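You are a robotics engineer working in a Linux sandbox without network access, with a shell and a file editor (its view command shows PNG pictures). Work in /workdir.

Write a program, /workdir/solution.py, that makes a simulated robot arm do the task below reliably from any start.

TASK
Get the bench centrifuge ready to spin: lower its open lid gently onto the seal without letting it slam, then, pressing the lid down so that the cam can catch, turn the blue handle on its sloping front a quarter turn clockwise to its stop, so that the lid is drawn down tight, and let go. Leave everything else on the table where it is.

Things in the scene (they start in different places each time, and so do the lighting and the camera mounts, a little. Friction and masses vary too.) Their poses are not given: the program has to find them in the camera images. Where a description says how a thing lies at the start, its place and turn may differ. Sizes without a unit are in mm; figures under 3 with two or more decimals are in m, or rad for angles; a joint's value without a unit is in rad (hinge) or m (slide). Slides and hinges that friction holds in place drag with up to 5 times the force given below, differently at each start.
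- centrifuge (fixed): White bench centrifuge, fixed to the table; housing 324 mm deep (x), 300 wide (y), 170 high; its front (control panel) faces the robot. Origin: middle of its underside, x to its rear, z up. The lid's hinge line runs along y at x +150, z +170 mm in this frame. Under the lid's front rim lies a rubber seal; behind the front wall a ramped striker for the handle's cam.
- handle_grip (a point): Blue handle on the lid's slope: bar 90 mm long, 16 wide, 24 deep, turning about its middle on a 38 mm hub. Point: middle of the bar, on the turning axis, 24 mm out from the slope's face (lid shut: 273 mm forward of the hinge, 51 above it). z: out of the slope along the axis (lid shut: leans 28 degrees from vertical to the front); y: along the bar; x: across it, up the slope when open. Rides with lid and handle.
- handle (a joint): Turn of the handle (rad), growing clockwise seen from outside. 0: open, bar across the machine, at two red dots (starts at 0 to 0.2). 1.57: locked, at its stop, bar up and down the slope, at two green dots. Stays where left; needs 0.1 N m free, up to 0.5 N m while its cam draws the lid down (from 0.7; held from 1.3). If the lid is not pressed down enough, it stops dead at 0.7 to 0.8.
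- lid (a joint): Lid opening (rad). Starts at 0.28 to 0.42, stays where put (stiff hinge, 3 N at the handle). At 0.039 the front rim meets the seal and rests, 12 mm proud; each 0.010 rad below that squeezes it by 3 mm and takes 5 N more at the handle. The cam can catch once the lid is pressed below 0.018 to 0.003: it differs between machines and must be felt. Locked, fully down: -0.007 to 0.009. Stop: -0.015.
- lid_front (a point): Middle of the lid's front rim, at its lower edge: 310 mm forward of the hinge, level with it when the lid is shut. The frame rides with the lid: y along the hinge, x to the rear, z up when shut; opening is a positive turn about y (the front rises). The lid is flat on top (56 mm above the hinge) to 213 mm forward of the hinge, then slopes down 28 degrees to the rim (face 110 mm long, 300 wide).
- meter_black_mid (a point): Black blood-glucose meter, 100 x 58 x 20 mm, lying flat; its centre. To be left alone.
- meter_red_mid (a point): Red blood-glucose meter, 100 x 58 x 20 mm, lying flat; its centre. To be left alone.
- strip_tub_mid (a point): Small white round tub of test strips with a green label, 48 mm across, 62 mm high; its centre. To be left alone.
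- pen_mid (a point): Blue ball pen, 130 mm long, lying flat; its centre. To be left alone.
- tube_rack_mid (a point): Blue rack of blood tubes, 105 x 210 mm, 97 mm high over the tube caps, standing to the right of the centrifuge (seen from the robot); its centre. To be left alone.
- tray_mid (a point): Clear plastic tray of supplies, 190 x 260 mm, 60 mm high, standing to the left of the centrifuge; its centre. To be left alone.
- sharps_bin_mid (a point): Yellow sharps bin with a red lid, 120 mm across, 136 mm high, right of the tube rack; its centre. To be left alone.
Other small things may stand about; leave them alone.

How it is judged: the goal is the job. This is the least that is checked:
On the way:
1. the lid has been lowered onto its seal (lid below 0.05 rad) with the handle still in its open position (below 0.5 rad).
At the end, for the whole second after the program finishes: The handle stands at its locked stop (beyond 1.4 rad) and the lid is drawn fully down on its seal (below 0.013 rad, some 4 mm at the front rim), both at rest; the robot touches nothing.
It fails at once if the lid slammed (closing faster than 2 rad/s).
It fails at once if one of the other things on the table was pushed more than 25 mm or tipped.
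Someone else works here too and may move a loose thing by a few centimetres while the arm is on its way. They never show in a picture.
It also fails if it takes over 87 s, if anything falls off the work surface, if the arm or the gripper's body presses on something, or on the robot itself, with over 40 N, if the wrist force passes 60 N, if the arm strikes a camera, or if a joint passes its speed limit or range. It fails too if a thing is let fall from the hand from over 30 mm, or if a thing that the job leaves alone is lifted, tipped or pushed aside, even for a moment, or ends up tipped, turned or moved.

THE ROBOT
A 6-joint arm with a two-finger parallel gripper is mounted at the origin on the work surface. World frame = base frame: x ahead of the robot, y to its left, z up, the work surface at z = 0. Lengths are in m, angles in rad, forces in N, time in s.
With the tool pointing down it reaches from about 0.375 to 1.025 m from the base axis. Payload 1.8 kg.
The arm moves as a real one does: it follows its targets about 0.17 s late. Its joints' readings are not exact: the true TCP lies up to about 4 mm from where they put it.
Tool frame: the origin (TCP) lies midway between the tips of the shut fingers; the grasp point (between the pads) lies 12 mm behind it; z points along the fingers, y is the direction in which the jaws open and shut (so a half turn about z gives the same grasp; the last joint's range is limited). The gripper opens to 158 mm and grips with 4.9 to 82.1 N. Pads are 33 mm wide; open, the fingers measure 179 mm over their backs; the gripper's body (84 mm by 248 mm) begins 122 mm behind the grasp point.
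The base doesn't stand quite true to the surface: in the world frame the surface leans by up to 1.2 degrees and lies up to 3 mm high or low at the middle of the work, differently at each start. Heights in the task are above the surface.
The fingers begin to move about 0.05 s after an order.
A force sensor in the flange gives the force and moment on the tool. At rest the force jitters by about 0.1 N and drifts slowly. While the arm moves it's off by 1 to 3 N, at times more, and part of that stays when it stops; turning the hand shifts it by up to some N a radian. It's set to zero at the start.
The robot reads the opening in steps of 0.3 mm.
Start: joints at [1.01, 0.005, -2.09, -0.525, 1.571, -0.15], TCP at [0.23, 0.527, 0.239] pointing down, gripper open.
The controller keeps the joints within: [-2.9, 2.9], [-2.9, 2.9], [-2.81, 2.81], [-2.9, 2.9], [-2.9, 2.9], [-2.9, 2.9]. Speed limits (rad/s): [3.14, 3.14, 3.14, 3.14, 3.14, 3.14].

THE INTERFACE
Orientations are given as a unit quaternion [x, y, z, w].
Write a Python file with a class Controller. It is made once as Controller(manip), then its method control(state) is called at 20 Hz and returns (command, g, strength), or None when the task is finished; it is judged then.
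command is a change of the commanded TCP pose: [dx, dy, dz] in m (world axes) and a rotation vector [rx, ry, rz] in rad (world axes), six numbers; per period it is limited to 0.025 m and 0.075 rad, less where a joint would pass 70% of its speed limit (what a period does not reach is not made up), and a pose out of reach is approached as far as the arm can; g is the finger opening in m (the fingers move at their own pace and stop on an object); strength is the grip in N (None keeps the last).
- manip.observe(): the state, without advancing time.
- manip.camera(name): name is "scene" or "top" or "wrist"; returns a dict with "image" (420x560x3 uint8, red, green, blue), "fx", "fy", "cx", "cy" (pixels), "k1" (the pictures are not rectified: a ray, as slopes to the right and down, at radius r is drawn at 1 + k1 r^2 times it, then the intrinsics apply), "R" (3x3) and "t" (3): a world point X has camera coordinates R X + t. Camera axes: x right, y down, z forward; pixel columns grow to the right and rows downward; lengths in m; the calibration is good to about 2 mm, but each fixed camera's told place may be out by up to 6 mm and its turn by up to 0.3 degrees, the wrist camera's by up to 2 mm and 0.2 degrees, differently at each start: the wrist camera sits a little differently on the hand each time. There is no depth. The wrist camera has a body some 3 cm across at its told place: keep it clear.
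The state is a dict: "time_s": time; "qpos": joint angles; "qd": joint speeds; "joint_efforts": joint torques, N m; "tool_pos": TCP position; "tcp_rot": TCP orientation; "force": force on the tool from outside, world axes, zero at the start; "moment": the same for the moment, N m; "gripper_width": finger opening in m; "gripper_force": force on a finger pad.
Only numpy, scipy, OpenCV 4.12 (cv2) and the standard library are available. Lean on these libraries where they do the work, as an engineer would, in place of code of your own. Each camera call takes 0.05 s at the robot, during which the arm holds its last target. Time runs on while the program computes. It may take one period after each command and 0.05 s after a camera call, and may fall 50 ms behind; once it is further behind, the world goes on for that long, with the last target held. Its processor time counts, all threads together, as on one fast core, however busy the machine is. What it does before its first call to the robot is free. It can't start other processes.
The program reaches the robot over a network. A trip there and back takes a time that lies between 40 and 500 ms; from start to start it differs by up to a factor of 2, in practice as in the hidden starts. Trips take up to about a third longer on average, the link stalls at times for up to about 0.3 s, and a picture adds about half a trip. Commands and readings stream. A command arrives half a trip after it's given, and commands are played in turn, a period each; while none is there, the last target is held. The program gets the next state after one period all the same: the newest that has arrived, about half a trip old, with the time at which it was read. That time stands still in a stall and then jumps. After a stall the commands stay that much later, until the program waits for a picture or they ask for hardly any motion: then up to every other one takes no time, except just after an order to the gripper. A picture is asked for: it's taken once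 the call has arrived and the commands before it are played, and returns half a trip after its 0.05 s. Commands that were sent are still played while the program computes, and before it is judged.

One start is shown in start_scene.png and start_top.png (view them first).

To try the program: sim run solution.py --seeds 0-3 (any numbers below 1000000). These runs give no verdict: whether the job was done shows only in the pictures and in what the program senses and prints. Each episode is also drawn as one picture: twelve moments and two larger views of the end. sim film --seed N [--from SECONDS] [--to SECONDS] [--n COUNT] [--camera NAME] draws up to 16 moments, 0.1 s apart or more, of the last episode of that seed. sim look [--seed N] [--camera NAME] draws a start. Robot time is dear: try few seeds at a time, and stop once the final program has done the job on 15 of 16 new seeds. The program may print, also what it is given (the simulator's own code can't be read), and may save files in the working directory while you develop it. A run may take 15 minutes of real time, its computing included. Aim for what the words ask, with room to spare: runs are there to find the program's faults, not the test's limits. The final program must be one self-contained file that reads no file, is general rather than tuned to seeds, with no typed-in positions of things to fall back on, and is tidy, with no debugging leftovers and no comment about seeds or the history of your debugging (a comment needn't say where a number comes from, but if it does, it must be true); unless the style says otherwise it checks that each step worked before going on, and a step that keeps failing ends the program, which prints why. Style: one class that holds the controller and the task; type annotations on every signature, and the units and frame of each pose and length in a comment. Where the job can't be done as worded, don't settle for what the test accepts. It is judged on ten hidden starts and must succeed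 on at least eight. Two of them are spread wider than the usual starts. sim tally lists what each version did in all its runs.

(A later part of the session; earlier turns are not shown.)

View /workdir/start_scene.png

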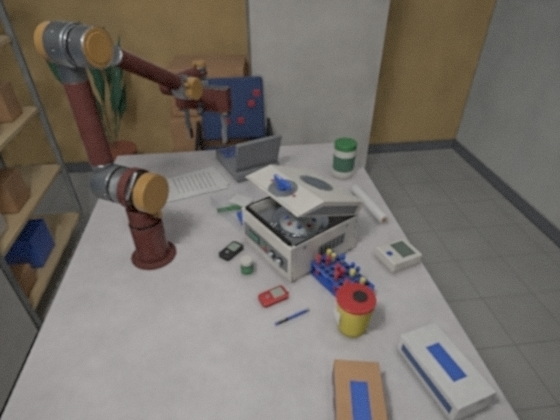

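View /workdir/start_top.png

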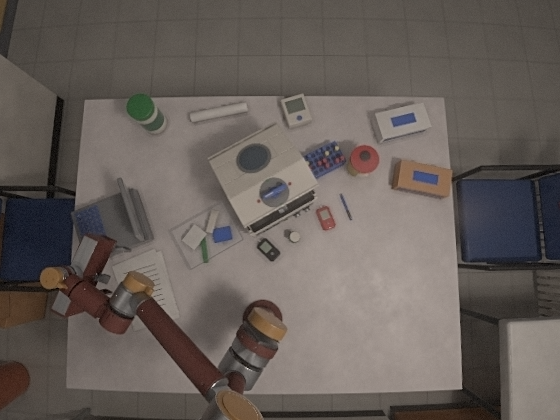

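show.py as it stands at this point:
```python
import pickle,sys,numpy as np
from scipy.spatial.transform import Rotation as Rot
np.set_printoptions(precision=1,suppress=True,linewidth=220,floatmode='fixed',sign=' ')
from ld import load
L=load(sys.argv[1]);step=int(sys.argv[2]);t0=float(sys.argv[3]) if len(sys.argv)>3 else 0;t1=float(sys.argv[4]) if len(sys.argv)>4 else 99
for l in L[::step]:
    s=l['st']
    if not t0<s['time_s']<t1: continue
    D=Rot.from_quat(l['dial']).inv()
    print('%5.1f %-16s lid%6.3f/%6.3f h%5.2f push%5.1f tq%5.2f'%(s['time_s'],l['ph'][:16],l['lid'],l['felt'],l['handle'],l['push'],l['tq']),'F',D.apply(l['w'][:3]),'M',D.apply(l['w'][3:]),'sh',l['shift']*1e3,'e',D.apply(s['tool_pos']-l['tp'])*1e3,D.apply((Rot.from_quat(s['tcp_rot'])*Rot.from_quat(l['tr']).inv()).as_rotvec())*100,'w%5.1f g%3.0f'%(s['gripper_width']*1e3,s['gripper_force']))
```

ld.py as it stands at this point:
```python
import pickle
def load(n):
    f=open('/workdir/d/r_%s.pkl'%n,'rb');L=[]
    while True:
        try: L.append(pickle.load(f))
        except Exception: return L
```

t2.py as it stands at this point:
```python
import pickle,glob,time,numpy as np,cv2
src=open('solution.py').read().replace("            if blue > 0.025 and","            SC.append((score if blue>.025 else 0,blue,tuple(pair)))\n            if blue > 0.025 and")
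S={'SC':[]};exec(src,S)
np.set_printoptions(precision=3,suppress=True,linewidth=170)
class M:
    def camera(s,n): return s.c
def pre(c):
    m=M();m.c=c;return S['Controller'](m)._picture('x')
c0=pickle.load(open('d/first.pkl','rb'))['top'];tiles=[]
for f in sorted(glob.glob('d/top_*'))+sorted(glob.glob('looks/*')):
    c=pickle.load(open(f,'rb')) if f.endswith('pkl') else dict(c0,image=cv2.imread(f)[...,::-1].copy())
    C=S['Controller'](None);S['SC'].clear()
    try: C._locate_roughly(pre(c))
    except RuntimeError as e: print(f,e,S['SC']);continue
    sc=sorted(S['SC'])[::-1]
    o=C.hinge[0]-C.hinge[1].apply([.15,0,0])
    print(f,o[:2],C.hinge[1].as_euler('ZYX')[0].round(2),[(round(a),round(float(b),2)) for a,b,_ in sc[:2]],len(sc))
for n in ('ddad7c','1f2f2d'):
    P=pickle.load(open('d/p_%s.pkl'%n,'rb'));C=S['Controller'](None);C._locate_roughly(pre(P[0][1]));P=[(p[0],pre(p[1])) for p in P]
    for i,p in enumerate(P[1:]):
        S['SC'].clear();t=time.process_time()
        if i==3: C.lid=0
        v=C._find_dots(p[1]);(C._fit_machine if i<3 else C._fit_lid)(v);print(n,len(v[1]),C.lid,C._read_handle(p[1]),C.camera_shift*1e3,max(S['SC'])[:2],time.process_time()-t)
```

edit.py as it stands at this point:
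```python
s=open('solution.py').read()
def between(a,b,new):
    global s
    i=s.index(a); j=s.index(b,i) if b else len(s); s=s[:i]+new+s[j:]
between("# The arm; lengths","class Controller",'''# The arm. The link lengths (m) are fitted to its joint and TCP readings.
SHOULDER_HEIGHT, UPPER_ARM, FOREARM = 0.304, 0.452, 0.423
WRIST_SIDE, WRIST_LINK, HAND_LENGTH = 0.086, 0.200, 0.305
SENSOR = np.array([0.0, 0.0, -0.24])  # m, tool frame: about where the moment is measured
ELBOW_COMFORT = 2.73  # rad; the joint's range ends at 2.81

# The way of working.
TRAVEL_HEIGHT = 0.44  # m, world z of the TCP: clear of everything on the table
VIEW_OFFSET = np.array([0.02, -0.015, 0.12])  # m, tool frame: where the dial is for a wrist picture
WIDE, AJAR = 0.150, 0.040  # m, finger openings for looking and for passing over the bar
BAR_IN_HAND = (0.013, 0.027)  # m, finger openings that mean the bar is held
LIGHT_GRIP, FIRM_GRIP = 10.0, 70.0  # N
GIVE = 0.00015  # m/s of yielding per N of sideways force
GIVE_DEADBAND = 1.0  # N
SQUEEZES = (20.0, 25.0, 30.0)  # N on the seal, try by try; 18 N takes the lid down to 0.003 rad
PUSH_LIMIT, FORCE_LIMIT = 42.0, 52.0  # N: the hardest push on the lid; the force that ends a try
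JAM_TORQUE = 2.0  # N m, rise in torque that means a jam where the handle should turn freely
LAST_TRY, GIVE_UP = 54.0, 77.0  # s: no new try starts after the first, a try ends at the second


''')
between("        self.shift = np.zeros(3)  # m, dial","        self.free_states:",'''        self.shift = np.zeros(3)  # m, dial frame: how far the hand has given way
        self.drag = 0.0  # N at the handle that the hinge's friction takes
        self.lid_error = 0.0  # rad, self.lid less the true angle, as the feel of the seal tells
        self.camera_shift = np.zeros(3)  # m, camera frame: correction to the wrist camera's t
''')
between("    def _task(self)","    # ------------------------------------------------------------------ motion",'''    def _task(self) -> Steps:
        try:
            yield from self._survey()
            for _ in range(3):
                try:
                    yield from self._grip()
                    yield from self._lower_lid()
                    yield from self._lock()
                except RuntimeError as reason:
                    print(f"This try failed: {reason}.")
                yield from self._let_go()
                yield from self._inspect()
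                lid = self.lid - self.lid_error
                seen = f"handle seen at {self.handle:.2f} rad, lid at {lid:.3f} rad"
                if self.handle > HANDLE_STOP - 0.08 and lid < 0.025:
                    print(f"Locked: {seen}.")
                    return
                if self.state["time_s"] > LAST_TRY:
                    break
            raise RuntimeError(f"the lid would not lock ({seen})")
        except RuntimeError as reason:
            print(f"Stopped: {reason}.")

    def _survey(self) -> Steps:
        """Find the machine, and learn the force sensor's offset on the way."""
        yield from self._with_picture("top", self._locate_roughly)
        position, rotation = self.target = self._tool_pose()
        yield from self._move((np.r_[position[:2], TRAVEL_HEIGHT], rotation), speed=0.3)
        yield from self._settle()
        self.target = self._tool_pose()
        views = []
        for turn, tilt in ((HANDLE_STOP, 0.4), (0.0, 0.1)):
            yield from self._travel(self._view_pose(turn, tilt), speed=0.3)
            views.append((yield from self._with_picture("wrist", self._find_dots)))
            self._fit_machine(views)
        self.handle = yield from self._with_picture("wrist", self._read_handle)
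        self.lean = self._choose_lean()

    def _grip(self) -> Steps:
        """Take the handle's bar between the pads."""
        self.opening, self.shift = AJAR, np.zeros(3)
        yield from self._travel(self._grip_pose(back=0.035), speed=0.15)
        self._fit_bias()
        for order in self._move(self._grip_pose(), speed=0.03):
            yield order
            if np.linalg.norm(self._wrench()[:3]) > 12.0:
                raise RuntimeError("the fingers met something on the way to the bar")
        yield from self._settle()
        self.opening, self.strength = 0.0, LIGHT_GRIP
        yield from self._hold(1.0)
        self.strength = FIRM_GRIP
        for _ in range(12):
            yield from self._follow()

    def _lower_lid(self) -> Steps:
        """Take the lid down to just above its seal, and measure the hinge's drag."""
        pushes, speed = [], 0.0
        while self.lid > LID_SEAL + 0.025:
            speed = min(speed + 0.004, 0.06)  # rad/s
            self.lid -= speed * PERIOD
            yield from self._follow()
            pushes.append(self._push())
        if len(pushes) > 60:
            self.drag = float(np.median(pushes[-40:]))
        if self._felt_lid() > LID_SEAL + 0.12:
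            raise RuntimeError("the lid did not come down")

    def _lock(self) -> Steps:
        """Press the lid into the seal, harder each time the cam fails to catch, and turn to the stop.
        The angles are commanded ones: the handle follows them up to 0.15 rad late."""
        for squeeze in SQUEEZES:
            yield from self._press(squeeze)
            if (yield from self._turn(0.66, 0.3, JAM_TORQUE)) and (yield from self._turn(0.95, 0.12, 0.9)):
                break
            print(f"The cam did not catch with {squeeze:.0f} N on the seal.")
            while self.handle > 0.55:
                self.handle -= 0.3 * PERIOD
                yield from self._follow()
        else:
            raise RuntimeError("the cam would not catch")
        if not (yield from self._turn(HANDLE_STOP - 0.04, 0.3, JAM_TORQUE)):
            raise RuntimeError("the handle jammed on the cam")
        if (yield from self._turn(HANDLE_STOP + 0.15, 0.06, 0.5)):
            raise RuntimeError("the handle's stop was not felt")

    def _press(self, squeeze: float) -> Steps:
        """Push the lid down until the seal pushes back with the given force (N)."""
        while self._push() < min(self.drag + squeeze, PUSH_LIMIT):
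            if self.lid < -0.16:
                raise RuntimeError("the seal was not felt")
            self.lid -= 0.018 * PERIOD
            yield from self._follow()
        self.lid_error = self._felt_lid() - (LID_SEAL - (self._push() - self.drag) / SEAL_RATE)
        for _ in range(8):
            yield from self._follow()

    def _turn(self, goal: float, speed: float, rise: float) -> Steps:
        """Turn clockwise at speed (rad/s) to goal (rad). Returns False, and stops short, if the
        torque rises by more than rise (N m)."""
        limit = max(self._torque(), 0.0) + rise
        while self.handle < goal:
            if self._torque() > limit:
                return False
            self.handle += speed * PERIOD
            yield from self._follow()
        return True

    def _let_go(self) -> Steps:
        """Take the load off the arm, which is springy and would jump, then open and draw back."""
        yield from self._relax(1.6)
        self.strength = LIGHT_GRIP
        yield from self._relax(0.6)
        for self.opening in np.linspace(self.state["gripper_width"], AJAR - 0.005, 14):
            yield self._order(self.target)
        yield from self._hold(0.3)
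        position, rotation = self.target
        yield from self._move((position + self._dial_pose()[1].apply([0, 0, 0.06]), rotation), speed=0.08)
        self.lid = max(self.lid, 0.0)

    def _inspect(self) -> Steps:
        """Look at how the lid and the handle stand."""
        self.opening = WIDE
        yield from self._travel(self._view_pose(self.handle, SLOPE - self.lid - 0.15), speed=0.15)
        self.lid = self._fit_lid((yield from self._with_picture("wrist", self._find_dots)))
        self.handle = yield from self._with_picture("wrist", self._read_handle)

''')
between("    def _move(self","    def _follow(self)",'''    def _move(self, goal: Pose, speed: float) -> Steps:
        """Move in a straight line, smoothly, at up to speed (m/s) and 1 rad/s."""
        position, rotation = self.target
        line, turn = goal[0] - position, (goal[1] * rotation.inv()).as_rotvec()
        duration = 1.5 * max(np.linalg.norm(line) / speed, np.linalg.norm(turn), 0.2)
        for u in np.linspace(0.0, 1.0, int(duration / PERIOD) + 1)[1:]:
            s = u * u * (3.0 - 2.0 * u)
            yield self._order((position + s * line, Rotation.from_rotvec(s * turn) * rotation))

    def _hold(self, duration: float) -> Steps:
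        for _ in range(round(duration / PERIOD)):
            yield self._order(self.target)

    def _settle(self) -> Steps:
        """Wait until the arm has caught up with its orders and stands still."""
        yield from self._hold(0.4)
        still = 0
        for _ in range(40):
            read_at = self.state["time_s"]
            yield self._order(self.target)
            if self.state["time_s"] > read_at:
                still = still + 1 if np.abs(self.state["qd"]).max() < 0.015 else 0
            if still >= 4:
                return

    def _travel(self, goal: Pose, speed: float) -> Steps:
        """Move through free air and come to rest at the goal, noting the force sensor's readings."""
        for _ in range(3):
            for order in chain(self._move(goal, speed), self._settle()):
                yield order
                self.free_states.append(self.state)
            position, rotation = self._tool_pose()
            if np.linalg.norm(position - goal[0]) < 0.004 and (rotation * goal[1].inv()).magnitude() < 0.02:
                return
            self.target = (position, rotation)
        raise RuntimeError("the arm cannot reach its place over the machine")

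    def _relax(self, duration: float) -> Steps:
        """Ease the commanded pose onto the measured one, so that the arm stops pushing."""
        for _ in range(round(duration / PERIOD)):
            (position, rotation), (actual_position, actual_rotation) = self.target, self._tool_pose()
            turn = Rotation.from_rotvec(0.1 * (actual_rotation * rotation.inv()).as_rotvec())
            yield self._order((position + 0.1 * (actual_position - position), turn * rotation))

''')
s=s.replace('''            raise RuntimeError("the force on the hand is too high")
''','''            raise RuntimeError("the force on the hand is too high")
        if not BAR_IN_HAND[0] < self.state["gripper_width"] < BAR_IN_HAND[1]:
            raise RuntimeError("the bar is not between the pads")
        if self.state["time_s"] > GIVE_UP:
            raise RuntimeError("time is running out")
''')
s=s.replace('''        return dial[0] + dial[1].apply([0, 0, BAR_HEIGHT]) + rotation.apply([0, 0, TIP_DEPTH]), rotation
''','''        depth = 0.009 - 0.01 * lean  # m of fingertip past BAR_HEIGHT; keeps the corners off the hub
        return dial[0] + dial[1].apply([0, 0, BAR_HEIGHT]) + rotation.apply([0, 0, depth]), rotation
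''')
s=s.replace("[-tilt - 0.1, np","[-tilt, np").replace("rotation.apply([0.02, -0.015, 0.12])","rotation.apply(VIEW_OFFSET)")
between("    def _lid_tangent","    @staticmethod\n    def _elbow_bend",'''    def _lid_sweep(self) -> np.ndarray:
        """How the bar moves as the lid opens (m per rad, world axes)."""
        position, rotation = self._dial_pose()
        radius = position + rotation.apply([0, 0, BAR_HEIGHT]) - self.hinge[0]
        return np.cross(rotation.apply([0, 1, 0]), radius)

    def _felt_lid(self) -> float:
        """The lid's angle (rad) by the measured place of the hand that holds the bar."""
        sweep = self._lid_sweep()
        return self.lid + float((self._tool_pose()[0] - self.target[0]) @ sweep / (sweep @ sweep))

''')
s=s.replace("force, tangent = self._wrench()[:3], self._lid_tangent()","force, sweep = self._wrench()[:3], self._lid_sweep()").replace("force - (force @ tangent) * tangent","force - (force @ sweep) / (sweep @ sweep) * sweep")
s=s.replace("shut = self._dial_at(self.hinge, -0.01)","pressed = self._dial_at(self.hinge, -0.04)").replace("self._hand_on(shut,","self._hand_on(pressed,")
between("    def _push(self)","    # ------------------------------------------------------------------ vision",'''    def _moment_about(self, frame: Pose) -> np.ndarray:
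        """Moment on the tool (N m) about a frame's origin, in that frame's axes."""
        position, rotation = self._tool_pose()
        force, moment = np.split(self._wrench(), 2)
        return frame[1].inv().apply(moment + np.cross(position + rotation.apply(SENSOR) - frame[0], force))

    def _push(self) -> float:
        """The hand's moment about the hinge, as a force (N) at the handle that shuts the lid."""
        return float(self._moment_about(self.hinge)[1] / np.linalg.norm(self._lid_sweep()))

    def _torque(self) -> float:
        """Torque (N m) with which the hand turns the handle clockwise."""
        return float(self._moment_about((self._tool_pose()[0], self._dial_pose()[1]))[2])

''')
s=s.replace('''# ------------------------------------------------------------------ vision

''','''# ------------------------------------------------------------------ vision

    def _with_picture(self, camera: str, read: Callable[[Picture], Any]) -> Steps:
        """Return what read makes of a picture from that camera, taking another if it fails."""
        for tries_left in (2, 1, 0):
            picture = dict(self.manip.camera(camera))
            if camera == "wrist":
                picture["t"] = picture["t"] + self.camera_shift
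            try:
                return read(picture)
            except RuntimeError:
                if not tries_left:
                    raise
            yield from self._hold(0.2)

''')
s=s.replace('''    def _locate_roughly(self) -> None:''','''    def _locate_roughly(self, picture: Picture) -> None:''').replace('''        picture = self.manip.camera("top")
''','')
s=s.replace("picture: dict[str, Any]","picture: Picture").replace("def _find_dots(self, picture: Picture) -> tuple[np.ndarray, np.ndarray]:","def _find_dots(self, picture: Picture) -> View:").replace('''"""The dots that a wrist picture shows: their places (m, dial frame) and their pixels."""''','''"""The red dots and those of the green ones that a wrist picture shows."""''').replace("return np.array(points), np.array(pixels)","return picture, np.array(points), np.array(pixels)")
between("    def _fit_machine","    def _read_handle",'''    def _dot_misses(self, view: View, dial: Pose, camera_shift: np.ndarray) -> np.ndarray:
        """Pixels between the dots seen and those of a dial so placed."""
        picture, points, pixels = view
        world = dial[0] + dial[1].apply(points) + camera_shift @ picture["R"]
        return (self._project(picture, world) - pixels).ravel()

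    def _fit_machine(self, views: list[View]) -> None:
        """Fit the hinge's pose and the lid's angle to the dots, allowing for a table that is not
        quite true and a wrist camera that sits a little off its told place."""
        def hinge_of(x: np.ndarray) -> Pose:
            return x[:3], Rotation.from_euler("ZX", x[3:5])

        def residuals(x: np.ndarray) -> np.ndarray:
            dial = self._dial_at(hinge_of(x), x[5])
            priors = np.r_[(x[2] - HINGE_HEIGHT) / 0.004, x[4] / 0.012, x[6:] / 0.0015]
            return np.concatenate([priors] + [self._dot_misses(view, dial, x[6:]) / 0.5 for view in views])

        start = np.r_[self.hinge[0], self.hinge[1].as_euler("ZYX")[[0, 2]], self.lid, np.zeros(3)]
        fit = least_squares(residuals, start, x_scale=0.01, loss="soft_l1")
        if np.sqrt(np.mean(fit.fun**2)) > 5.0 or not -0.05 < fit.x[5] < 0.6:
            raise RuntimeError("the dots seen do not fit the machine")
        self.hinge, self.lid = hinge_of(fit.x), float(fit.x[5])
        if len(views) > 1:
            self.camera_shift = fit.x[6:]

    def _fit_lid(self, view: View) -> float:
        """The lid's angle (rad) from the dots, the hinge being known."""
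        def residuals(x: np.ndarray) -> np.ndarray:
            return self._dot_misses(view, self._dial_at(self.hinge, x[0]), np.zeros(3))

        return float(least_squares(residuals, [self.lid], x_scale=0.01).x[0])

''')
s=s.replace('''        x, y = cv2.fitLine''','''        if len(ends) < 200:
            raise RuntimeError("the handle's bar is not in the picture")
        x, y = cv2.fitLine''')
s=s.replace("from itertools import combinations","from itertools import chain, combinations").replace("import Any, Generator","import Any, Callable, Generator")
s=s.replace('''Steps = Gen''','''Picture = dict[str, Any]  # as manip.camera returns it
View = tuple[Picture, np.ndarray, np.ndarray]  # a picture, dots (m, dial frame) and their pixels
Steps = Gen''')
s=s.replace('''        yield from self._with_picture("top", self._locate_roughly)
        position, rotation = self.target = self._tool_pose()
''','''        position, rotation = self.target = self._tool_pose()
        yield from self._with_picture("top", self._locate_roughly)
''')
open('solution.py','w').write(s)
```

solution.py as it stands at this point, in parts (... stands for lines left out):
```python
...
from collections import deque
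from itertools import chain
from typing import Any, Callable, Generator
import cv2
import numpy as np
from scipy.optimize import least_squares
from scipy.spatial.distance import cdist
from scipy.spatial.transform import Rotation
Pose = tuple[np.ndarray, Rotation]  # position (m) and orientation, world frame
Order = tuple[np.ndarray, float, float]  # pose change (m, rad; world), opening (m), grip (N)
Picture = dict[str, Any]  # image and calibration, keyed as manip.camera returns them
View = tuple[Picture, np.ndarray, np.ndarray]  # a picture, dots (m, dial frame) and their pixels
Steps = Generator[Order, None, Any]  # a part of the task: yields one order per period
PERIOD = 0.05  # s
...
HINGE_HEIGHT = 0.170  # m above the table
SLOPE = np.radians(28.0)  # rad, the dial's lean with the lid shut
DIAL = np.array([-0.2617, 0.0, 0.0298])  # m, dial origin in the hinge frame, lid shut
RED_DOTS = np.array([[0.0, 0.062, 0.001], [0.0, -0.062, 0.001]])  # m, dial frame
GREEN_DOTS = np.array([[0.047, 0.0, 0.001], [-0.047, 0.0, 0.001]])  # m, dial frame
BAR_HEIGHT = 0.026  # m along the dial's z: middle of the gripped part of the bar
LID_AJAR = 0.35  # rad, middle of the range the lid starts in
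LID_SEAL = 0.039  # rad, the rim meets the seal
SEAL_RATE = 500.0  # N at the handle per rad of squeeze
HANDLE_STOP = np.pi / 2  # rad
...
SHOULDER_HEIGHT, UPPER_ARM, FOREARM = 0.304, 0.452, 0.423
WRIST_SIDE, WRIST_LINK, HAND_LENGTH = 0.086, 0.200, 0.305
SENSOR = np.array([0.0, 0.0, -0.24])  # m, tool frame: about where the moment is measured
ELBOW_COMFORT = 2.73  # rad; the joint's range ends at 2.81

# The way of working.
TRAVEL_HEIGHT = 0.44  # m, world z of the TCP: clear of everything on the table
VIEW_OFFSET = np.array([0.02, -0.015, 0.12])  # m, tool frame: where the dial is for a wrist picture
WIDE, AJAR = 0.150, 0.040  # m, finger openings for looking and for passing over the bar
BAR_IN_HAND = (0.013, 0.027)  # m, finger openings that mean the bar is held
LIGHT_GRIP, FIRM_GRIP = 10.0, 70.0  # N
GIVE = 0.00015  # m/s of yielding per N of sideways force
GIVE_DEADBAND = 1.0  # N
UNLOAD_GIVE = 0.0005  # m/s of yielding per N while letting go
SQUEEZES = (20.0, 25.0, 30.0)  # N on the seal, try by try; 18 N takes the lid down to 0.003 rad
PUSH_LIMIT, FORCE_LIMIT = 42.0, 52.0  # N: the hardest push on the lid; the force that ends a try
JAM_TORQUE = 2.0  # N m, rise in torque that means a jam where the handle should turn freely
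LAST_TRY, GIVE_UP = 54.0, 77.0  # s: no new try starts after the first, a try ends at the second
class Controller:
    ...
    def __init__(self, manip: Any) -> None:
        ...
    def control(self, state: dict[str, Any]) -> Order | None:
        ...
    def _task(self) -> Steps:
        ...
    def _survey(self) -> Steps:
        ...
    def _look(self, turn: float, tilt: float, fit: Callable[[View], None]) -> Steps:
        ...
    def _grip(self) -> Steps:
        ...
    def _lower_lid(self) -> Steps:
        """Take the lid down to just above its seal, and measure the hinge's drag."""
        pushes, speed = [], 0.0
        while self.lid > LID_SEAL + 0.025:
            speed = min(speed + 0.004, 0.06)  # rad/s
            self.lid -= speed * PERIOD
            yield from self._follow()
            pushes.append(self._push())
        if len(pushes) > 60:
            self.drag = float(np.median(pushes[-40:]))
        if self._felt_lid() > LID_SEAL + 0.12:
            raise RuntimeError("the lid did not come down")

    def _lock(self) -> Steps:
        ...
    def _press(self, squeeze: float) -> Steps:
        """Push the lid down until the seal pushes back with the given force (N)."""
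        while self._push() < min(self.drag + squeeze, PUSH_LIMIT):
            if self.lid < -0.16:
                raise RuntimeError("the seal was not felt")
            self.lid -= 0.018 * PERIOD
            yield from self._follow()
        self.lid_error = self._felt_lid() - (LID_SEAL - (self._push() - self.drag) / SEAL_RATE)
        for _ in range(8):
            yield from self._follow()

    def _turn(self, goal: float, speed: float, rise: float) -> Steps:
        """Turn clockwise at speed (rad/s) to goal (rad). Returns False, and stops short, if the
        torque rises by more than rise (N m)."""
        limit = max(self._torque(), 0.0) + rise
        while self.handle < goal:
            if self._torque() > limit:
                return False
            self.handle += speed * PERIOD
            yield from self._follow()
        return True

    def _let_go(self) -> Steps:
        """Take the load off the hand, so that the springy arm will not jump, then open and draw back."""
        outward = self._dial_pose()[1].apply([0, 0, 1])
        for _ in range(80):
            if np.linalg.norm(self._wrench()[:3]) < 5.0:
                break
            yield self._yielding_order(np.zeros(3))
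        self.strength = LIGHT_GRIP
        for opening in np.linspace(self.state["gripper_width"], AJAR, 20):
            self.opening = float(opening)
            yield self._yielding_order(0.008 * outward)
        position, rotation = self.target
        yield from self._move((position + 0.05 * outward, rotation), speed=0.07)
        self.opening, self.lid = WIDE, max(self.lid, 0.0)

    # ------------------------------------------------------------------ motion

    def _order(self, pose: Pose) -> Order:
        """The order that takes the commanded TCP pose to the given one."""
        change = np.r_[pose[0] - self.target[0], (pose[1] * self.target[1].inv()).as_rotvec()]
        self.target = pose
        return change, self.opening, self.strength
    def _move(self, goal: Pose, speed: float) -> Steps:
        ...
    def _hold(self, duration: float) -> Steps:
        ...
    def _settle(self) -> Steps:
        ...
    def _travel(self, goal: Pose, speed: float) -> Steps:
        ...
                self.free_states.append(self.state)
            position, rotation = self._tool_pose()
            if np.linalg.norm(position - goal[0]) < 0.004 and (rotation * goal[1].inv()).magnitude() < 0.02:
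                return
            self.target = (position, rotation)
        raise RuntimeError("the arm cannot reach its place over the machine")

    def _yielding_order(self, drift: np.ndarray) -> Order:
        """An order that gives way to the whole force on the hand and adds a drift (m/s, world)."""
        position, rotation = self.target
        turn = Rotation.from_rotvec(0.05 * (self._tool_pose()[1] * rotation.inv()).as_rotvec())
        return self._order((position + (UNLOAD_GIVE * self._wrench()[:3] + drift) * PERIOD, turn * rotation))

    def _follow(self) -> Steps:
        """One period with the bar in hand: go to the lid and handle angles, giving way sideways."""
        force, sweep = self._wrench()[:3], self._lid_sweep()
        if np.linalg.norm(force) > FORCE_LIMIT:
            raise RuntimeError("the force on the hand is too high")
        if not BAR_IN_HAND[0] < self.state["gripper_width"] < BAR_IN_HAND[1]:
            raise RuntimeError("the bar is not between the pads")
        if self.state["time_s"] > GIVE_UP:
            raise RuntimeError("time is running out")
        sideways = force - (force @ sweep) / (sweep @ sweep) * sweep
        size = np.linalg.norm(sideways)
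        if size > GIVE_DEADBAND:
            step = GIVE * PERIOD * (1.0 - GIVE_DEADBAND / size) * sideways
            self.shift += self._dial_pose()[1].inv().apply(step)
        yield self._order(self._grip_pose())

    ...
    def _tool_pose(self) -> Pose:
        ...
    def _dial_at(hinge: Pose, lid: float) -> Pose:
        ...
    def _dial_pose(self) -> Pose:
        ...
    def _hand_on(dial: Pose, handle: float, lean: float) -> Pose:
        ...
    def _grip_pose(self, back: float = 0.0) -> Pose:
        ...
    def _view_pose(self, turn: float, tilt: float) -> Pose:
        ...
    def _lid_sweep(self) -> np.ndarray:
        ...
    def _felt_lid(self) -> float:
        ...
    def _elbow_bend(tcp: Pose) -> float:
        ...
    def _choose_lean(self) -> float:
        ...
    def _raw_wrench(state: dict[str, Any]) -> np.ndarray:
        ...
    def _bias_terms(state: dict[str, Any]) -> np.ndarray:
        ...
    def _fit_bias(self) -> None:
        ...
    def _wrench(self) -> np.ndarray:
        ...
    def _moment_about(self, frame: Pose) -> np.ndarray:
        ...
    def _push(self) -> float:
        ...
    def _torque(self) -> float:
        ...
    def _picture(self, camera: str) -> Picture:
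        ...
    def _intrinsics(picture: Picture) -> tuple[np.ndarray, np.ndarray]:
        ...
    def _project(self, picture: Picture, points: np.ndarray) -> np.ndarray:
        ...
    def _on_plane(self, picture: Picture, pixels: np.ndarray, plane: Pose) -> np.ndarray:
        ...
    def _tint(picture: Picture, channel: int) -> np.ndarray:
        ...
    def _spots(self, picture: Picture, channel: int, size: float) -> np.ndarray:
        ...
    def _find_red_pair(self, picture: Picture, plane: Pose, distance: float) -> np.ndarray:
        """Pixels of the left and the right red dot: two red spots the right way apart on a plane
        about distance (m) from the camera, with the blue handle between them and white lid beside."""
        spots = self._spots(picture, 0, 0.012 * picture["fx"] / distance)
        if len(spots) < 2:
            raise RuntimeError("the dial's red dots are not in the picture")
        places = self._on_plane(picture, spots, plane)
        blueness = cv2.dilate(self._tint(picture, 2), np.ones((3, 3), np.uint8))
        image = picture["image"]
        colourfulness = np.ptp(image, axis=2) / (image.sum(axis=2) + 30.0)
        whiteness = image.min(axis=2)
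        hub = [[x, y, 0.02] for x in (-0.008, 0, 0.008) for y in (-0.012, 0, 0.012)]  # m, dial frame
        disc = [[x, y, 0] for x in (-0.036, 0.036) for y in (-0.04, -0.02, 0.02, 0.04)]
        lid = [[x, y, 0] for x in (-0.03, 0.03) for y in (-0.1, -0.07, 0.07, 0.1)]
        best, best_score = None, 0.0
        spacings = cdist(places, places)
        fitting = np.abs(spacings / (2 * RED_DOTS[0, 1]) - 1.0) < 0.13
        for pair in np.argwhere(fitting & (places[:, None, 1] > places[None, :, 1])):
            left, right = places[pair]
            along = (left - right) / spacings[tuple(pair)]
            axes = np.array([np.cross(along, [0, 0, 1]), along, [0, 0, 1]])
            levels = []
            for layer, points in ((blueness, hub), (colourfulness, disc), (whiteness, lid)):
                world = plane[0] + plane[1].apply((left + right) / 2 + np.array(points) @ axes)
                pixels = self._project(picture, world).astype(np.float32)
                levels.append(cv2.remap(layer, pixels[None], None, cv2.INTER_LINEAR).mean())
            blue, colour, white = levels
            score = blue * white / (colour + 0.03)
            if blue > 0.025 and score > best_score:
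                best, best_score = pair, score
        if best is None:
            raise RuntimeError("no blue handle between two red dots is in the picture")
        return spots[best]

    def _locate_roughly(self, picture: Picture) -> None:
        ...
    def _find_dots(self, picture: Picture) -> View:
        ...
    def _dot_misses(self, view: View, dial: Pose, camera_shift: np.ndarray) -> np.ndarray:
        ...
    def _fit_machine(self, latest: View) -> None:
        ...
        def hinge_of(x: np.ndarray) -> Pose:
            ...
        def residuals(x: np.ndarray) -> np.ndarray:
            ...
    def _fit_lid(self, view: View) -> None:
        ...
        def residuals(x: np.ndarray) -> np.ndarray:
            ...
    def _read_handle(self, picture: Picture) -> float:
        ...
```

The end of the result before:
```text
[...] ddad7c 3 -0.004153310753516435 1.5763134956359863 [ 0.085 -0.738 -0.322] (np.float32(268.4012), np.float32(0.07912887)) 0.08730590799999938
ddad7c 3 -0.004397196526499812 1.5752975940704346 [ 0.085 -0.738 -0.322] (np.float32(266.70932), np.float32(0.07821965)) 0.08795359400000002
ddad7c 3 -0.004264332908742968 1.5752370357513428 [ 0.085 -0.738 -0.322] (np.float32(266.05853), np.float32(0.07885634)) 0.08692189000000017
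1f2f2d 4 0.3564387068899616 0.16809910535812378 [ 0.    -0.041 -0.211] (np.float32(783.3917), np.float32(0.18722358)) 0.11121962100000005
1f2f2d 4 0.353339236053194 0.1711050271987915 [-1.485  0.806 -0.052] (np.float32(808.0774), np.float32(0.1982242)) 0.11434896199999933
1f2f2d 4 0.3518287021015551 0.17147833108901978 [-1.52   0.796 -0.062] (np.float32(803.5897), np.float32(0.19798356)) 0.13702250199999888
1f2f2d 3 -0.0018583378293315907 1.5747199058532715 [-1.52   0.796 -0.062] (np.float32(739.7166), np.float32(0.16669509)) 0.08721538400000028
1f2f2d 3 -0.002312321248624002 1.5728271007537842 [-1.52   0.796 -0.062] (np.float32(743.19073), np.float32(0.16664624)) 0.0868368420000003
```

```bash
cd /workdir; python3 - <<'E'
s=open('solution.py').read()
s=s.replace("((blueness, hub), (colourfulness, disc), (whiteness, lid))","((blueness, hub), (colourfulness, disc), (whiteness, disc), (whiteness, lid))").replace("blue, colour, white = levels","blue, colour, grey, white = levels").replace("score = blue * white / (colour + 0.03)","score = blue * white * np.clip(1.0 - grey / (white + 1.0), 0.0, 0.25) / (colour + 0.02)")
open('solution.py','w').write(s)
s=open('t2.py').read()
s=s.replace("blue,tuple(pair)))","blue,tuple((left+right)/2)))").replace("len(sc))","len(sc),'ratio',round(max([a for a,b,p in sc if np.linalg.norm(np.subtract(p,sc[0][2]))>.03]+[0])/sc[0][0],2))")
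open('t2.py','w').write(s)
E
python3 t2.py > o.txt; grep -c ratio o.txt; grep ratio o.txt | awk '{print $NF, $0}' | sort -rn | head -6; tail -10 o.txt;  cat solution.py devtail.py > dev.py; sim run dev.py --seeds 4,7,12,149
```

```text
75
0.35 looks/150.png [ 0.6   -0.047] 0.23 [(143, 0.16), (50, 0.13)] 64 ratio 0.35
0.35 looks/108.png [ 0.552 -0.06 ] -0.08 [(162, 0.17), (56, 0.16)] 42 ratio 0.35
0.34 looks/140.png [ 0.583 -0.106] -0.07 [(160, 0.15), (55, 0.13)] 38 ratio 0.34
0.32 looks/156.png [ 0.573 -0.066] 0.2 [(173, 0.16), (56, 0.13)] 81 ratio 0.32
0.32 looks/130.png [ 0.575 -0.054] 0.01 [(146, 0.15), (47, 0.15)] 56 ratio 0.32
0.3 looks/136.png [ 0.59  -0.051] 0.22 [(171, 0.13), (51, 0.14)] 54 ratio 0.3
ddad7c 4 0.29829721996265973 0.08467680215835571 [ 0.115 -0.728 -0.285] (np.float32(150.89857), np.float32(0.1488391)) 0.12106692799999941
ddad7c 4 0.2956797334972964 0.08373838663101196 [ 0.085 -0.738 -0.322] (np.float32(156.52623), np.float32(0.14932406)) 0.1297514839999998
ddad7c 3 -0.004153310753516435 1.5763134956359863 [ 0.085 -0.738 -0.322] (np.float32(49.0199), np.float32(0.07912887)) 0.09377750600000034
ddad7c 3 -0.004397196526499812 1.5752975940704346 [ 0.085 -0.738 -0.322] (np.float32(48.794304), np.float32(0.07821965)) 0.09501796200000001
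ddad7c 3 -0.004264332908742968 1.5752370357513428 [ 0.085 -0.738 -0.322] (np.float32(49.48374), np.float32(0.07885634)) 0.0922681919999988
1f2f2d 4 0.3564387068899616 0.16809910535812378 [ 0.    -0.041 -0.211] (np.float32(223.27274), np.float32(0.18722358)) 0.1443134060000002
1f2f2d 4 0.353339236053194 0.1711050271987915 [-1.485  0.806 -0.052] (np.float32(173.60475), np.float32(0.1982242)) 0.14600313599999915
1f2f2d 4 0.3518287021015551 0.17147833108901978 [-1.52   0.796 -0.062] (np.float32(169.88269), np.float32(0.19798356)) 0.1778167890000013
1f2f2d 3 -0.0018583378293315907 1.5747199058532715 [-1.52   0.796 -0.062] (np.float32(226.88255), np.float32(0.16669509)) 0.11820257299999959
1f2f2d 3 -0.002312321248624002 1.5728271007537842 [-1.52   0.796 -0.062] (np.float32(231.57343), np.float32(0.16664624)) 0.10080240899999993
seed 4: stopped at 35.18 s: the force at the wrist passed 60 N (35.18 s, 0.57 s of it while the program computed)
  peaks (forces smoothed over 0.04 s; joint_speed as a share of its limit): {'wrist_N': 61.17, 'joint_speed': 0.3}
seed 7: stopped at 36.23 s: the force at the wrist passed 60 N (36.23 s, 0.64 s of it while the program computed)
  peaks (forces smoothed over 0.04 s; joint_speed as a share of its limit): {'wrist_N': 60.39, 'joint_speed': 0.3}
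seed 12: stopped at 35.63 s: the force at the wrist passed 60 N (35.63 s, 0.37 s of it while the program computed)
  peaks (forces smoothed over 0.04 s; joint_speed as a share of its limit): {'wrist_N': 64.12, 'joint_speed': 0.3}
seed 149: stopped at 37.40 s: the force at the wrist passed 60 N (37.4 s, 1.05 s of it while the program computed)
  peaks (forces smoothed over 0.04 s; joint_speed as a share of its limit): {'wrist_N': 60.6, 'joint_speed': 0.3}
seed 4 drawn, picture: /workdir/pics/film_39_4.png
seed 7 drawn, picture: /workdir/pics/film_39_7.png
seed 12 drawn, picture: /workdir/pics/film_39_12.png
seed 149 drawn, picture: /workdir/pics/film_39_149.png
4 run
```

```bash
cd /workdir; for f in $(ls -t d/r_* | head -2); do n=${f:4:6}; echo $n; python3 show.py $n 2 32.5; done
```

```text
4cfcc5
 32.5 _lock/_turn/_fol lid-0.045/-0.014 h 1.30 push 20.6 tq 0.44 F [ 9.5 -0.3 17.2] M [-0.8 -0.9  0.3] sh [-5.7  2.8  4.6] e [10.6 -2.9  2.9] [-0.9 -2.0 13.9] w 17.2 g 69
 32.6 _lock/_turn/_fol lid-0.045/-0.014 h 1.33 push 20.7 tq 0.44 F [ 9.8 -0.5 16.8] M [-0.8 -1.0  0.2] sh [-5.8  2.8  4.6] e [10.6 -3.0  2.9] [-0.9 -2.0 13.6] w 17.2 g 70
 32.8 _lock/_turn/_fol lid-0.045/-0.014 h 1.36 push 20.9 tq 0.42 F [10.5 -1.1 16.1] M [-0.8 -1.1  0.2] sh [-5.8  2.8  4.7] e [10.6 -3.0  2.9] [-0.9 -2.0 13.6] w 17.2 g 70
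 32.8 _lock/_turn/_fol lid-0.045/-0.014 h 1.39 push 20.3 tq 0.41 F [10.8 -1.6 15.0] M [-0.9 -1.2  0.2] sh [-5.8  2.8  4.7] e [10.6 -3.0  2.9] [-0.9 -2.0 14.1] w 17.2 g 70
 33.0 _lock/_turn/_fol lid-0.045/-0.014 h 1.42 push 19.1 tq 0.42 F [11.1 -1.6 13.6] M [-1.0 -1.4  0.2] sh [-5.8  2.8  4.7] e [10.5 -3.1  2.9] [-0.9 -2.0 13.4] w 17.2 g 70
 33.0 _lock/_turn/_fol lid-0.045/-0.014 h 1.45 push 18.0 tq 0.46 F [11.8 -1.6 11.8] M [-1.1 -1.8  0.2] sh [-5.8  2.8  4.7] e [10.4 -3.1  2.9] [-0.9 -2.0 13.9] w 17.2 g 70
 33.1 _lock/_turn/_fol lid-0.045/-0.014 h 1.48 push 17.5 tq 0.47 F [12.8 -2.2 10.2] M [-1.2 -2.1  0.2] sh [-5.7  2.8  4.6] e [10.4 -3.1  2.9] [-0.9 -2.0 13.6] w 17.2 g 70
 33.2 _lock/_turn/_fol lid-0.045/-0.014 h 1.51 push 17.6 tq 0.46 F [14.0 -2.7  9.2] M [-1.3 -2.3  0.1] sh [-5.7  2.7  4.6] e [10.3 -3.1  3.0] [-0.9 -2.0 13.6] w 17.2 g 70
 33.4 _lock/_turn/_fol lid-0.045/-0.014 h 1.54 push 17.8 tq 0.46 F [15.0 -3.1  8.3] M [-1.4 -2.6  0.1] sh [-5.6  2.7  4.5] e [10.2 -3.1  3.1] [-0.8 -1.9 13.5] w 17.2 g 70
 33.5 _lock/_turn/_fol lid-0.045/-0.014 h 1.54 push 17.7 tq 0.46 F [15.9 -3.4  7.5] M [-1.5 -2.8  0.0] sh [-5.6  2.7  4.5] e [10.1 -3.0  3.1] [-0.8 -1.9 11.1] w 17.2 g 70
 33.5 _lock/_turn/_fol lid-0.045/-0.014 h 1.55 push 17.6 tq 0.45 F [16.6 -3.8  6.9] M [-1.6 -3.1 -0.0] sh [-5.5  2.6  4.4] e [10.0 -3.0  3.2] [-0.7 -1.8  9.2] w 17.2 g 70
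 33.6 _lock/_turn/_fol lid-0.045/-0.014 h 1.56 push 17.6 tq 0.44 F [16.6 -4.1  7.4] M [-1.7 -3.1 -0.0] sh [-5.4  2.6  4.3] e [10.0 -2.9  3.3] [-0.7 -1.8  6.3] w 17.2 g 70
 33.8 _lock/_turn/_fol lid-0.045/-0.014 h 1.56 push 18.3 tq 0.41 F [16.0 -4.1  8.8] M [-1.6 -3.0 -0.1] sh [-5.3  2.5  4.3] e [ 9.9 -2.9  3.3] [-0.7 -1.8  4.2] w 17.2 g 71
 33.9 _lock/_turn/_fol lid-0.045/-0.014 h 1.57 push 19.9 tq 0.39 F [15.4 -4.1 10.9] M [-1.5 -2.6 -0.1] sh [-5.3  2.4  4.2] e [ 9.8 -2.8  3.3] [-0.7 -1.8  3.6] w 17.2 g 71
 33.9 _lock/_turn/_fol lid-0.045/-0.014 h 1.57 push 21.4 tq 0.39 F [14.8 -4.1 12.8] M [-1.3 -2.3 -0.1] sh [-5.2  2.4  4.2] e [ 9.8 -2.8  3.3] [-0.7 -1.8  3.4] w 17.2 g 71
 34.0 _lock/_turn/_fol lid-0.045/-0.014 h 1.58 push 22.3 tq 0.40 F [14.1 -3.9 14.2] M [-1.2 -2.0 -0.0] sh [-5.2  2.4  4.2] e [ 9.7 -2.8  3.3] [-0.7 -1.7  3.2] w 17.2 g 71
 34.2 _lock/_turn/_fol lid-0.045/-0.015 h 1.59 push 23.0 tq 0.41 F [13.6 -3.6 15.2] M [-1.1 -1.8 -0.0] sh [-5.2  2.3  4.2] e [ 9.7 -2.7  3.2] [-0.7 -1.7  3.2] w 17.2 g 71
 34.2 _lock/_turn/_fol lid-0.045/-0.015 h 1.59 push 23.3 tq 0.41 F [13.2 -3.5 15.9] M [-1.1 -1.7 -0.0] sh [-5.2  2.3  4.2] e [ 9.6 -2.7  3.2] [-0.6 -1.7  3.2] w 17.2 g 71
 34.4 _lock/_turn/_fol lid-0.045/-0.015 h 1.60 push 23.2 tq 0.41 F [12.8 -3.4 16.1] M [-1.0 -1.6  0.0] sh [-5.2  2.2  4.2] e [ 9.6 -2.7  3.1] [-0.6 -1.7  3.2] w 17.2 g 71
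 34.5 _lock/_turn/_fol lid-0.045/-0.016 h 1.60 push 23.0 tq 0.41 F [12.3 -3.3 16.3] M [-1.0 -1.5  0.0] sh [-5.2  2.2  4.2] e [ 9.5 -2.7  3.0] [-0.6 -1.7  3.2] w 17.2 g 71
 34.5 _lock/_turn/_fol lid-0.045/-0.016 h 1.61 push 23.2 tq 0.46 F [12.1 -3.2 16.7] M [-0.9 -1.4  0.1] sh [-5.2  2.2  4.2] e [ 9.5 -2.6  3.0] [-0.6 -1.7  3.4] w 17.2 g 71
 34.6 _lock/_turn/_fol lid-0.045/-0.016 h 1.62 push 23.5 tq 0.61 F [12.0 -3.0 17.1] M [-0.9 -1.3  0.2] sh [-5.2  2.1  4.2] e [ 9.5 -2.6  2.9] [-0.6 -1.7  3.4] w 17.2 g 71
 34.8 _lock/_turn/_fol lid-0.045/-0.016 h 1.62 push 23.7 tq 0.76 F [11.7 -2.8 17.7] M [-0.9 -1.3  0.4] sh [-5.2  2.1  4.2] e [ 9.5 -2.6  2.9] [-0.6 -1.7  3.6] w 17.2 g 72
 34.8 _lock/_turn/_fol lid-0.045/-0.016 h 1.63 push 23.6 tq 0.90 F [11.3 -2.8 18.2] M [-0.8 -1.3  0.5] sh [-5.2  2.1  4.2] e [ 9.5 -2.6  2.8] [-0.6 -1.7  3.7] w 17.2 g 72
 35.0 _let_go          lid-0.045/-0.020 h 1.63 push 22.3 tq 1.04 F [11.5 -2.9 16.9] M [-0.9 -1.5  0.6] sh [-5.2  2.1  4.2] e [ 9.0 -2.4  2.0] [-0.5 -1.6  2.9] w 17.2 g 72
 35.1 _let_go          lid-0.045/-0.023 h 1.63 push 21.0 tq 1.19 F [12.4 -3.0 14.5] M [-1.0 -1.8  0.8] sh [-5.2  2.1  4.2] e [ 8.3 -2.3  1.3] [-0.4 -1.5  2.1] w 17.2 g 73
 35.1 _let_go          lid-0.045/-0.026 h 1.63 push 20.5 tq 1.35 F [13.0 -3.0 13.4] M [-1.1 -2.0  0.9] sh [-5.2  2.1  4.2] e [ 7.7 -2.1  0.6] [-0.4 -1.3  1.5] w 17.5 g 73
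 35.3 _let_go          lid-0.045/-0.029 h 1.63 push 18.7 tq 1.46 F [13.7 -3.2 11.0] M [-1.3 -2.3  1.0] sh [-5.2  2.1  4.2] e [ 7.0 -2.0  0.1] [-0.3 -1.2  1.1] w 17.5 g 73
 35.4 _let_go          lid-0.045/-0.030 h 1.63 push 15.6 tq 1.50 F [15.2 -3.3  6.1] M [-1.5 -3.0  0.9] sh [-5.2  2.1  4.2] e [ 6.6 -1.8  0.1] [-0.3 -1.2  0.9] w 17.5 g 73
 35.4 _let_go          lid-0.045/-0.032 h 1.63 push 10.8 tq 1.50 F [17.7 -3.5 -1.6] M [-2.0 -3.9  0.8] sh [-5.2  2.1  4.2] e [ 5.7 -1.6  0.3] [-0.3 -1.2  0.9] w 17.5 g 72
 35.6 _let_go          lid-0.045/-0.032 h 1.63 push  3.6 tq 1.50 F [ 21.2  -4.0 -12.9] M [-2.7 -5.4  0.7] sh [-5.2  2.1  4.2] e [ 4.6 -1.4  1.1] [-0.3 -1.1  0.8] w 17.5 g 71
 35.7 _let_go          lid-0.045/-0.032 h 1.63 push -3.5 tq 1.50 F [ 24.4  -4.5 -23.7] M [-3.3 -6.8  0.6] sh [-5.2  2.1  4.2] e [ 3.4 -1.2  2.2] [-0.2 -1.0  0.8] w 17.5 g 71
 35.8 _let_go          lid-0.045/-0.031 h 1.63 push -7.3 tq 1.47 F [ 26.1  -4.8 -29.4] M [-3.7 -7.5  0.5] sh [-5.2  2.1  4.2] e [ 2.1 -0.9  3.7] [-0.2 -0.9  0.7] w 17.5 g 71
 35.9 _let_go          lid-0.045/-0.029 h 1.63 push -8.3 tq 1.45 F [ 26.4  -4.9 -30.8] M [-3.7 -7.7  0.5] sh [-5.2  2.1  4.2] e [ 0.8 -0.7  5.2] [-0.2 -0.8  0.7] w 17.5 g 71
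 36.0 _let_go          lid-0.045/-0.028 h 1.63 push -7.5 tq 1.44 F [ 26.0  -4.8 -29.5] M [-3.7 -7.5  0.5] sh [-5.2  2.1  4.2] e [-0.5 -0.4  6.7] [-0.2 -0.8  0.6] w 17.5 g 71
 36.0 _let_go          lid-0.045/-0.029 h 1.63 push  2.5 tq 1.42 F [ 19.1  -3.1 -12.5] M [-2.4 -4.9  0.7] sh [-5.2  2.1  4.2] e [-1.3 -0.4  7.1] [-0.2 -0.7  0.5] w 17.5 g 72
e8a2aa
 32.6 _lock/_turn/_fol lid-0.038/-0.005 h 1.59 push 22.6 tq 0.33 F [ 11.2   4.3  15.6] M [ 0.3 -1.0 -0.3] sh [-5.9  5.7  4.8] e [10.7 -6.5  3.5] [-1.5 -1.8  3.8] w 17.5 g 72
 32.7 _lock/_turn/_fol lid-0.038/-0.005 h 1.59 push 22.7 tq 0.32 F [ 11.2   4.2  15.6] M [ 0.3 -1.0 -0.3] sh [-5.9  5.7  4.8] e [10.7 -6.5  3.5] [-1.5 -1.8  3.9] w 17.5 g 72
 32.8 _lock/_turn/_fol lid-0.038/-0.005 h 1.60 push 23.3 tq 0.34 F [ 11.6   4.2  15.7] M [ 0.3 -1.0 -0.3] sh [-5.9  5.8  4.8] e [10.7 -6.5  3.5] [-1.5 -1.8  3.8] w 17.5 g 72
 32.9 _lock/_turn/_fol lid-0.038/-0.005 h 1.61 push 23.5 tq 0.35 F [ 11.7   4.1  15.8] M [ 0.3 -1.0 -0.3] sh [-5.9  5.8  4.8] e [10.7 -6.6  3.5] [-1.5 -1.8  3.9] w 17.5 g 72
 33.0 _lock/_turn/_fol lid-0.038/-0.005 h 1.61 push 23.0 tq 0.42 F [ 11.7   3.8  15.5] M [ 0.2 -1.1 -0.2] sh [-6.0  5.9  4.8] e [10.7 -6.6  3.5] [-1.5 -1.9  4.0] w 17.5 g 72
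 33.1 _lock/_turn/_fol lid-0.038/-0.005 h 1.62 push 22.4 tq 0.56 F [ 12.2   3.3  14.3] M [ 0.0 -1.3 -0.1] sh [-6.0  5.9  4.8] e [10.7 -6.7  3.5] [-1.5 -1.9  4.1] w 17.5 g 72
 33.2 _lock/_turn/_fol lid-0.038/-0.005 h 1.62 push 21.4 tq 0.72 F [ 12.6   3.0  12.8] M [-0.2 -1.5  0.1] sh [-5.9  6.0  4.8] e [10.7 -6.7  3.5] [-1.5 -1.9  4.2] w 17.5 g 72
 33.3 _let_go          lid-0.038/-0.006 h 1.63 push 20.6 tq 0.88 F [ 12.8   2.7  11.9] M [-0.3 -1.6  0.3] sh [-5.9  6.0  4.8] e [10.4 -6.8  3.2] [-1.5 -1.8  3.9] w 17.5 g 73
 33.4 _let_go          lid-0.038/-0.009 h 1.63 push 20.2 tq 1.02 F [ 13.3   2.4  11.0] M [-0.4 -1.8  0.4] sh [-5.9  6.0  4.8] e [ 9.7 -6.9  2.7] [-1.3 -1.7  3.1] w 17.5 g 73
 33.5 _let_go          lid-0.038/-0.012 h 1.63 push 19.7 tq 1.19 F [ 13.7   2.2   9.9] M [-0.5 -1.9  0.5] sh [-5.9  6.0  4.8] e [ 9.1 -7.0  2.2] [-1.2 -1.5  2.3] w 17.5 g 73
 33.6 _let_go          lid-0.038/-0.015 h 1.63 push 19.1 tq 1.35 F [ 13.7   2.2   9.3] M [-0.6 -1.9  0.7] sh [-5.9  6.0  4.8] e [ 8.4 -7.1  1.7] [-1.1 -1.4  1.7] w 17.5 g 74
 33.7 _let_go          lid-0.038/-0.017 h 1.63 push 18.2 tq 1.46 F [ 14.0   1.8   8.2] M [-0.8 -2.1  0.8] sh [-5.9  6.0  4.8] e [ 7.7 -7.2  1.3] [-1.0 -1.3  1.3] w 17.5 g 74
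 33.8 _let_go          lid-0.038/-0.018 h 1.63 push 16.9 tq 1.50 F [ 15.1   0.6   5.6] M [-1.2 -2.5  0.9] sh [-5.9  6.0  4.8] e [ 7.2 -7.2  1.4] [-1.0 -1.2  1.1] w 17.5 g 73
 33.8 _let_go          lid-0.038/-0.019 h 1.63 push 15.8 tq 1.48 F [16.2 -0.4  3.2] M [-1.5 -2.8  0.8] sh [-5.9  6.0  4.8] e [ 6.7 -7.2  1.5] [-0.9 -1.2  1.0] w 17.5 g 73
 33.8 _let_go          lid-0.038/-0.021 h 1.63 push 15.2 tq 1.46 F [16.6 -0.7  2.2] M [-1.6 -3.0  0.8] sh [-5.9  6.0  4.8] e [ 5.9 -7.2  1.4] [-0.8 -1.1  0.9] w 17.5 g 73
 34.1 _let_go          lid-0.038/-0.021 h 1.63 push 13.4 tq 1.44 F [17.5 -1.5 -0.9] M [-2.0 -3.3  0.8] sh [-5.9  6.0  4.8] e [ 5.3 -7.0  1.9] [-0.8 -1.1  0.9] w 17.5 g 73
 34.2 _let_go          lid-0.038/-0.022 h 1.63 push  8.4 tq 1.44 F [19.6 -3.5 -8.5] M [-2.9 -4.2  0.8] sh [-5.9  6.0  4.8] e [ 4.3 -6.8  2.3] [-0.8 -1.0  0.8] w 17.5 g 72
 34.3 _let_go          lid-0.038/-0.023 h 1.63 push  5.0 tq 1.43 F [ 21.0  -5.1 -13.7] M [-3.5 -4.8  0.8] sh [-5.9  6.0  4.8] e [ 3.2 -6.6  2.9] [-0.7 -0.9  0.7] w 17.5 g 72
 34.4 _let_go          lid-0.038/-0.023 h 1.63 push  4.4 tq 1.43 F [ 21.3  -5.4 -14.6] M [-3.7 -4.9  0.8] sh [-5.9  6.0  4.8] e [ 2.2 -6.3  3.7] [-0.6 -0.8  0.6] w 17.5 g 72
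 34.5 _let_go          lid-0.038/-0.024 h 1.63 push  3.6 tq 1.44 F [ 21.0  -5.2 -15.1] M [-3.7 -5.0  0.8] sh [-5.9  6.0  4.8] e [ 1.1 -6.1  4.4] [-0.6 -0.7  0.5] w 17.5 g 72
 34.6 _let_go          lid-0.038/-0.024 h 1.63 push  3.5 tq 1.45 F [ 20.1  -4.7 -14.5] M [-3.5 -4.8  0.8] sh [-5.9  6.0  4.8] e [ 0.2 -5.8  5.1] [-0.6 -0.7  0.4] w 17.5 g 72
 34.7 _let_go          lid-0.038/-0.024 h 1.63 push  4.1 tq 1.47 F [ 18.9  -3.8 -13.0] M [-3.1 -4.3  0.8] sh [-5.9  6.0  4.8] e [-0.8 -5.7  5.8] [-0.6 -0.6  0.4] w 17.5 g 72
 34.8 _let_go          lid-0.038/-0.024 h 1.63 push  4.3 tq 1.45 F [ 16.5  -2.6 -11.0] M [-2.7 -3.6  0.9] sh [-5.9  6.0  4.8] e [-1.6 -5.5  6.3] [-0.8 -0.5  0.4] w 17.5 g 72
 34.9 _let_go          lid-0.038/-0.026 h 1.63 push  8.7 tq 1.38 F [11.1  0.4 -1.5] M [-1.4 -1.9  0.9] sh [-5.9  6.0  4.8] e [-2.0 -5.7  6.3] [-0.9 -0.4  0.5] w 17.5 g 73
 35.0 _let_go          lid-0.038/-0.030 h 1.63 push 18.7 tq 1.33 F [  4.2   5.6  15.8] M [ 0.9  0.7  1.0] sh [-5.9  6.0  4.8] e [-2.6 -5.9  5.0] [-0.9 -0.2  0.5] w 17.5 g 73
 35.1 _let_go          lid-0.038/-0.039 h 1.63 push 26.5 tq 1.35 F [-1.6  9.8 29.8] M [ 2.6  2.8  1.0] sh [-5.9  6.0  4.8] e [-3.3 -6.4  2.6] [-0.9  0.1  0.5] w 17.5 g 73
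```

```bash
cd /workdir; cat > edit4.py <<'E'
s=open('solution.py').read()
def between(a,b,new):
    global s
    i=s.index(a); j=s.index(b,i) if b else len(s); s=s[:i]+new+s[j:]
def rep(a,b):
    global s
    assert a in s,a
    s=s.replace(a,b)
between("    def _let_go","    # ------------------------------------------------------------------ motion",'''    def _let_go(self) -> Steps:
        """Unbend the springy arm so that it will not jump, slacken the jaws and slide off the bar.
        The jaws open fully only when clear: a leaning finger would wedge itself on the hub."""
        yield from self._relax(1.6)
        self.strength = LIGHT_GRIP
        yield from self._relax(0.4)
        self.opening = self.state["gripper_width"] + 0.003
        yield from self._hold(0.3)
        outward = self._dial_pose()[1].apply([0, 0, 1])
        yield from self._move((self.target[0] + 0.008 * outward, self.target[1]), speed=0.015)
        self.opening = max(self.opening, AJAR)
        yield from self._move((self.target[0] + 0.05 * outward, self.target[1]), speed=0.07)
        self.opening, self.lid = WIDE, max(self.lid, 0.0)

''')
between("    def _yielding_order","    def _follow",'''    def _relax(self, duration: float) -> Steps:
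        """Ease the commanded pose onto the measured one."""
        for _ in range(round(duration / PERIOD)):
            (position, rotation), (actual_position, actual_rotation) = self.target, self._tool_pose()
            turn = Rotation.from_rotvec(0.1 * (actual_rotation * rotation.inv()).as_rotvec())
            yield self._order((position + 0.1 * (actual_position - position), turn * rotation))

''')
between("GIVE = 0.00015","SQUEEZES",'''# Yielding, in m/s per N of sideways force. A lid at rest can be held fast by its hinge or the cam;
# the arm is then so stiff that, with the network's delay, quick yielding would set it swinging.
GIVE_MOVING, GIVE_AT_REST = 0.00015, 0.00005
GIVE_DEADBAND = 1.0  # N
''')
rep("def _follow(self) ->","def _follow(self, give: float = GIVE_AT_REST) ->");rep("step = GIVE *","step = give *")
rep('''speed * PERIOD
            yield from self._follow()
            pushes''','''speed * PERIOD
            yield from self._follow(GIVE_MOVING)
            pushes''')
rep('''0.018 * PERIOD
            yield from self._follow()''','''0.018 * PERIOD
            yield from self._follow(GIVE_MOVING)''')
open('solution.py','w').write(s)
E
python3 edit4.py; cat > summ.py <<'E'
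import sys,numpy as np
from ld import load
from itertools import groupby
for n in sys.argv[1:]:
    L=load(n);o=[]
    for k,g in groupby(L,key=lambda l:'/'.join(l['ph'].split('/')[:2 if l['ph'].startswith('_lock') else 1])):
        g=list(g)
        if k in('_survey',''):continue
        o.append('%s %.0fs F%.0f p%.0f..%.0f T%.1f'%(k.split('_',1)[1].replace('lock/_',''),g[-1]['st']['time_s'],max(np.linalg.norm(l['w'][:3]) for l in g),min(l['push'] for l in g),max(l['push'] for l in g),max(l['tq'] for l in g)))
    print(n,' | '.join(o))
E
cat solution.py devtail.py > dev.py; sim run dev.py --seeds 4,12 | tee o.txt; python3 summ.py $(grep LOG o.txt | awk '{print $2}')
```

```text
seed 4: ran (39.68 s, 0.14 s of it while the program computed)
  peaks (forces smoothed over 0.04 s; joint_speed as a share of its limit): {'wrist_N': 26.74, 'joint_speed': 0.3}
  printed:
    Locked: handle seen at 1.58 rad, lid at -0.007 rad.
    LOG 7eeb16 hinge [0.712 0.098 0.171] [ 0.343 -0.     0.002] lean 10.5 drag 1.3 q3 -2.704 maxF 27.6
seed 12: ran (40.48 s, 0.22 s of it while the program computed)
  peaks (forces smoothed over 0.04 s; joint_speed as a share of its limit): {'wrist_N': 21.58, 'joint_speed': 0.31}
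  printed:
    Locked: handle seen at 1.56 rad, lid at 0.011 rad.
    LOG d66ce4 hinge [0.705 0.109 0.175] [ 0.617  0.    -0.004] lean 0.0 drag 1.6 q3 -2.644 maxF 22.2
seed 4 drawn, picture: /workdir/pics/film_41_4.png
seed 12 drawn, picture: /workdir/pics/film_41_12.png
2 run
7eeb16 grip 15s F14 p-0..4 T0.2 | lower_lid 19s F16 p-0..4 T0.3 | press 25s F25 p1..23 T0.3 | turn 33s F28 p19..25 T0.8 | let_go 37s F26 p0..21 T1.4 | look 38s F3 p-3..0 T0.1
d66ce4 grip 15s F8 p-1..1 T0.0 | lower_lid 20s F16 p-1..4 T0.1 | press 26s F22 p1..24 T0.0 | turn 33s F22 p15..24 T0.4 | let_go 37s F18 p-2..16 T1.4 | look 39s F3 p-5..3 T0.0
```

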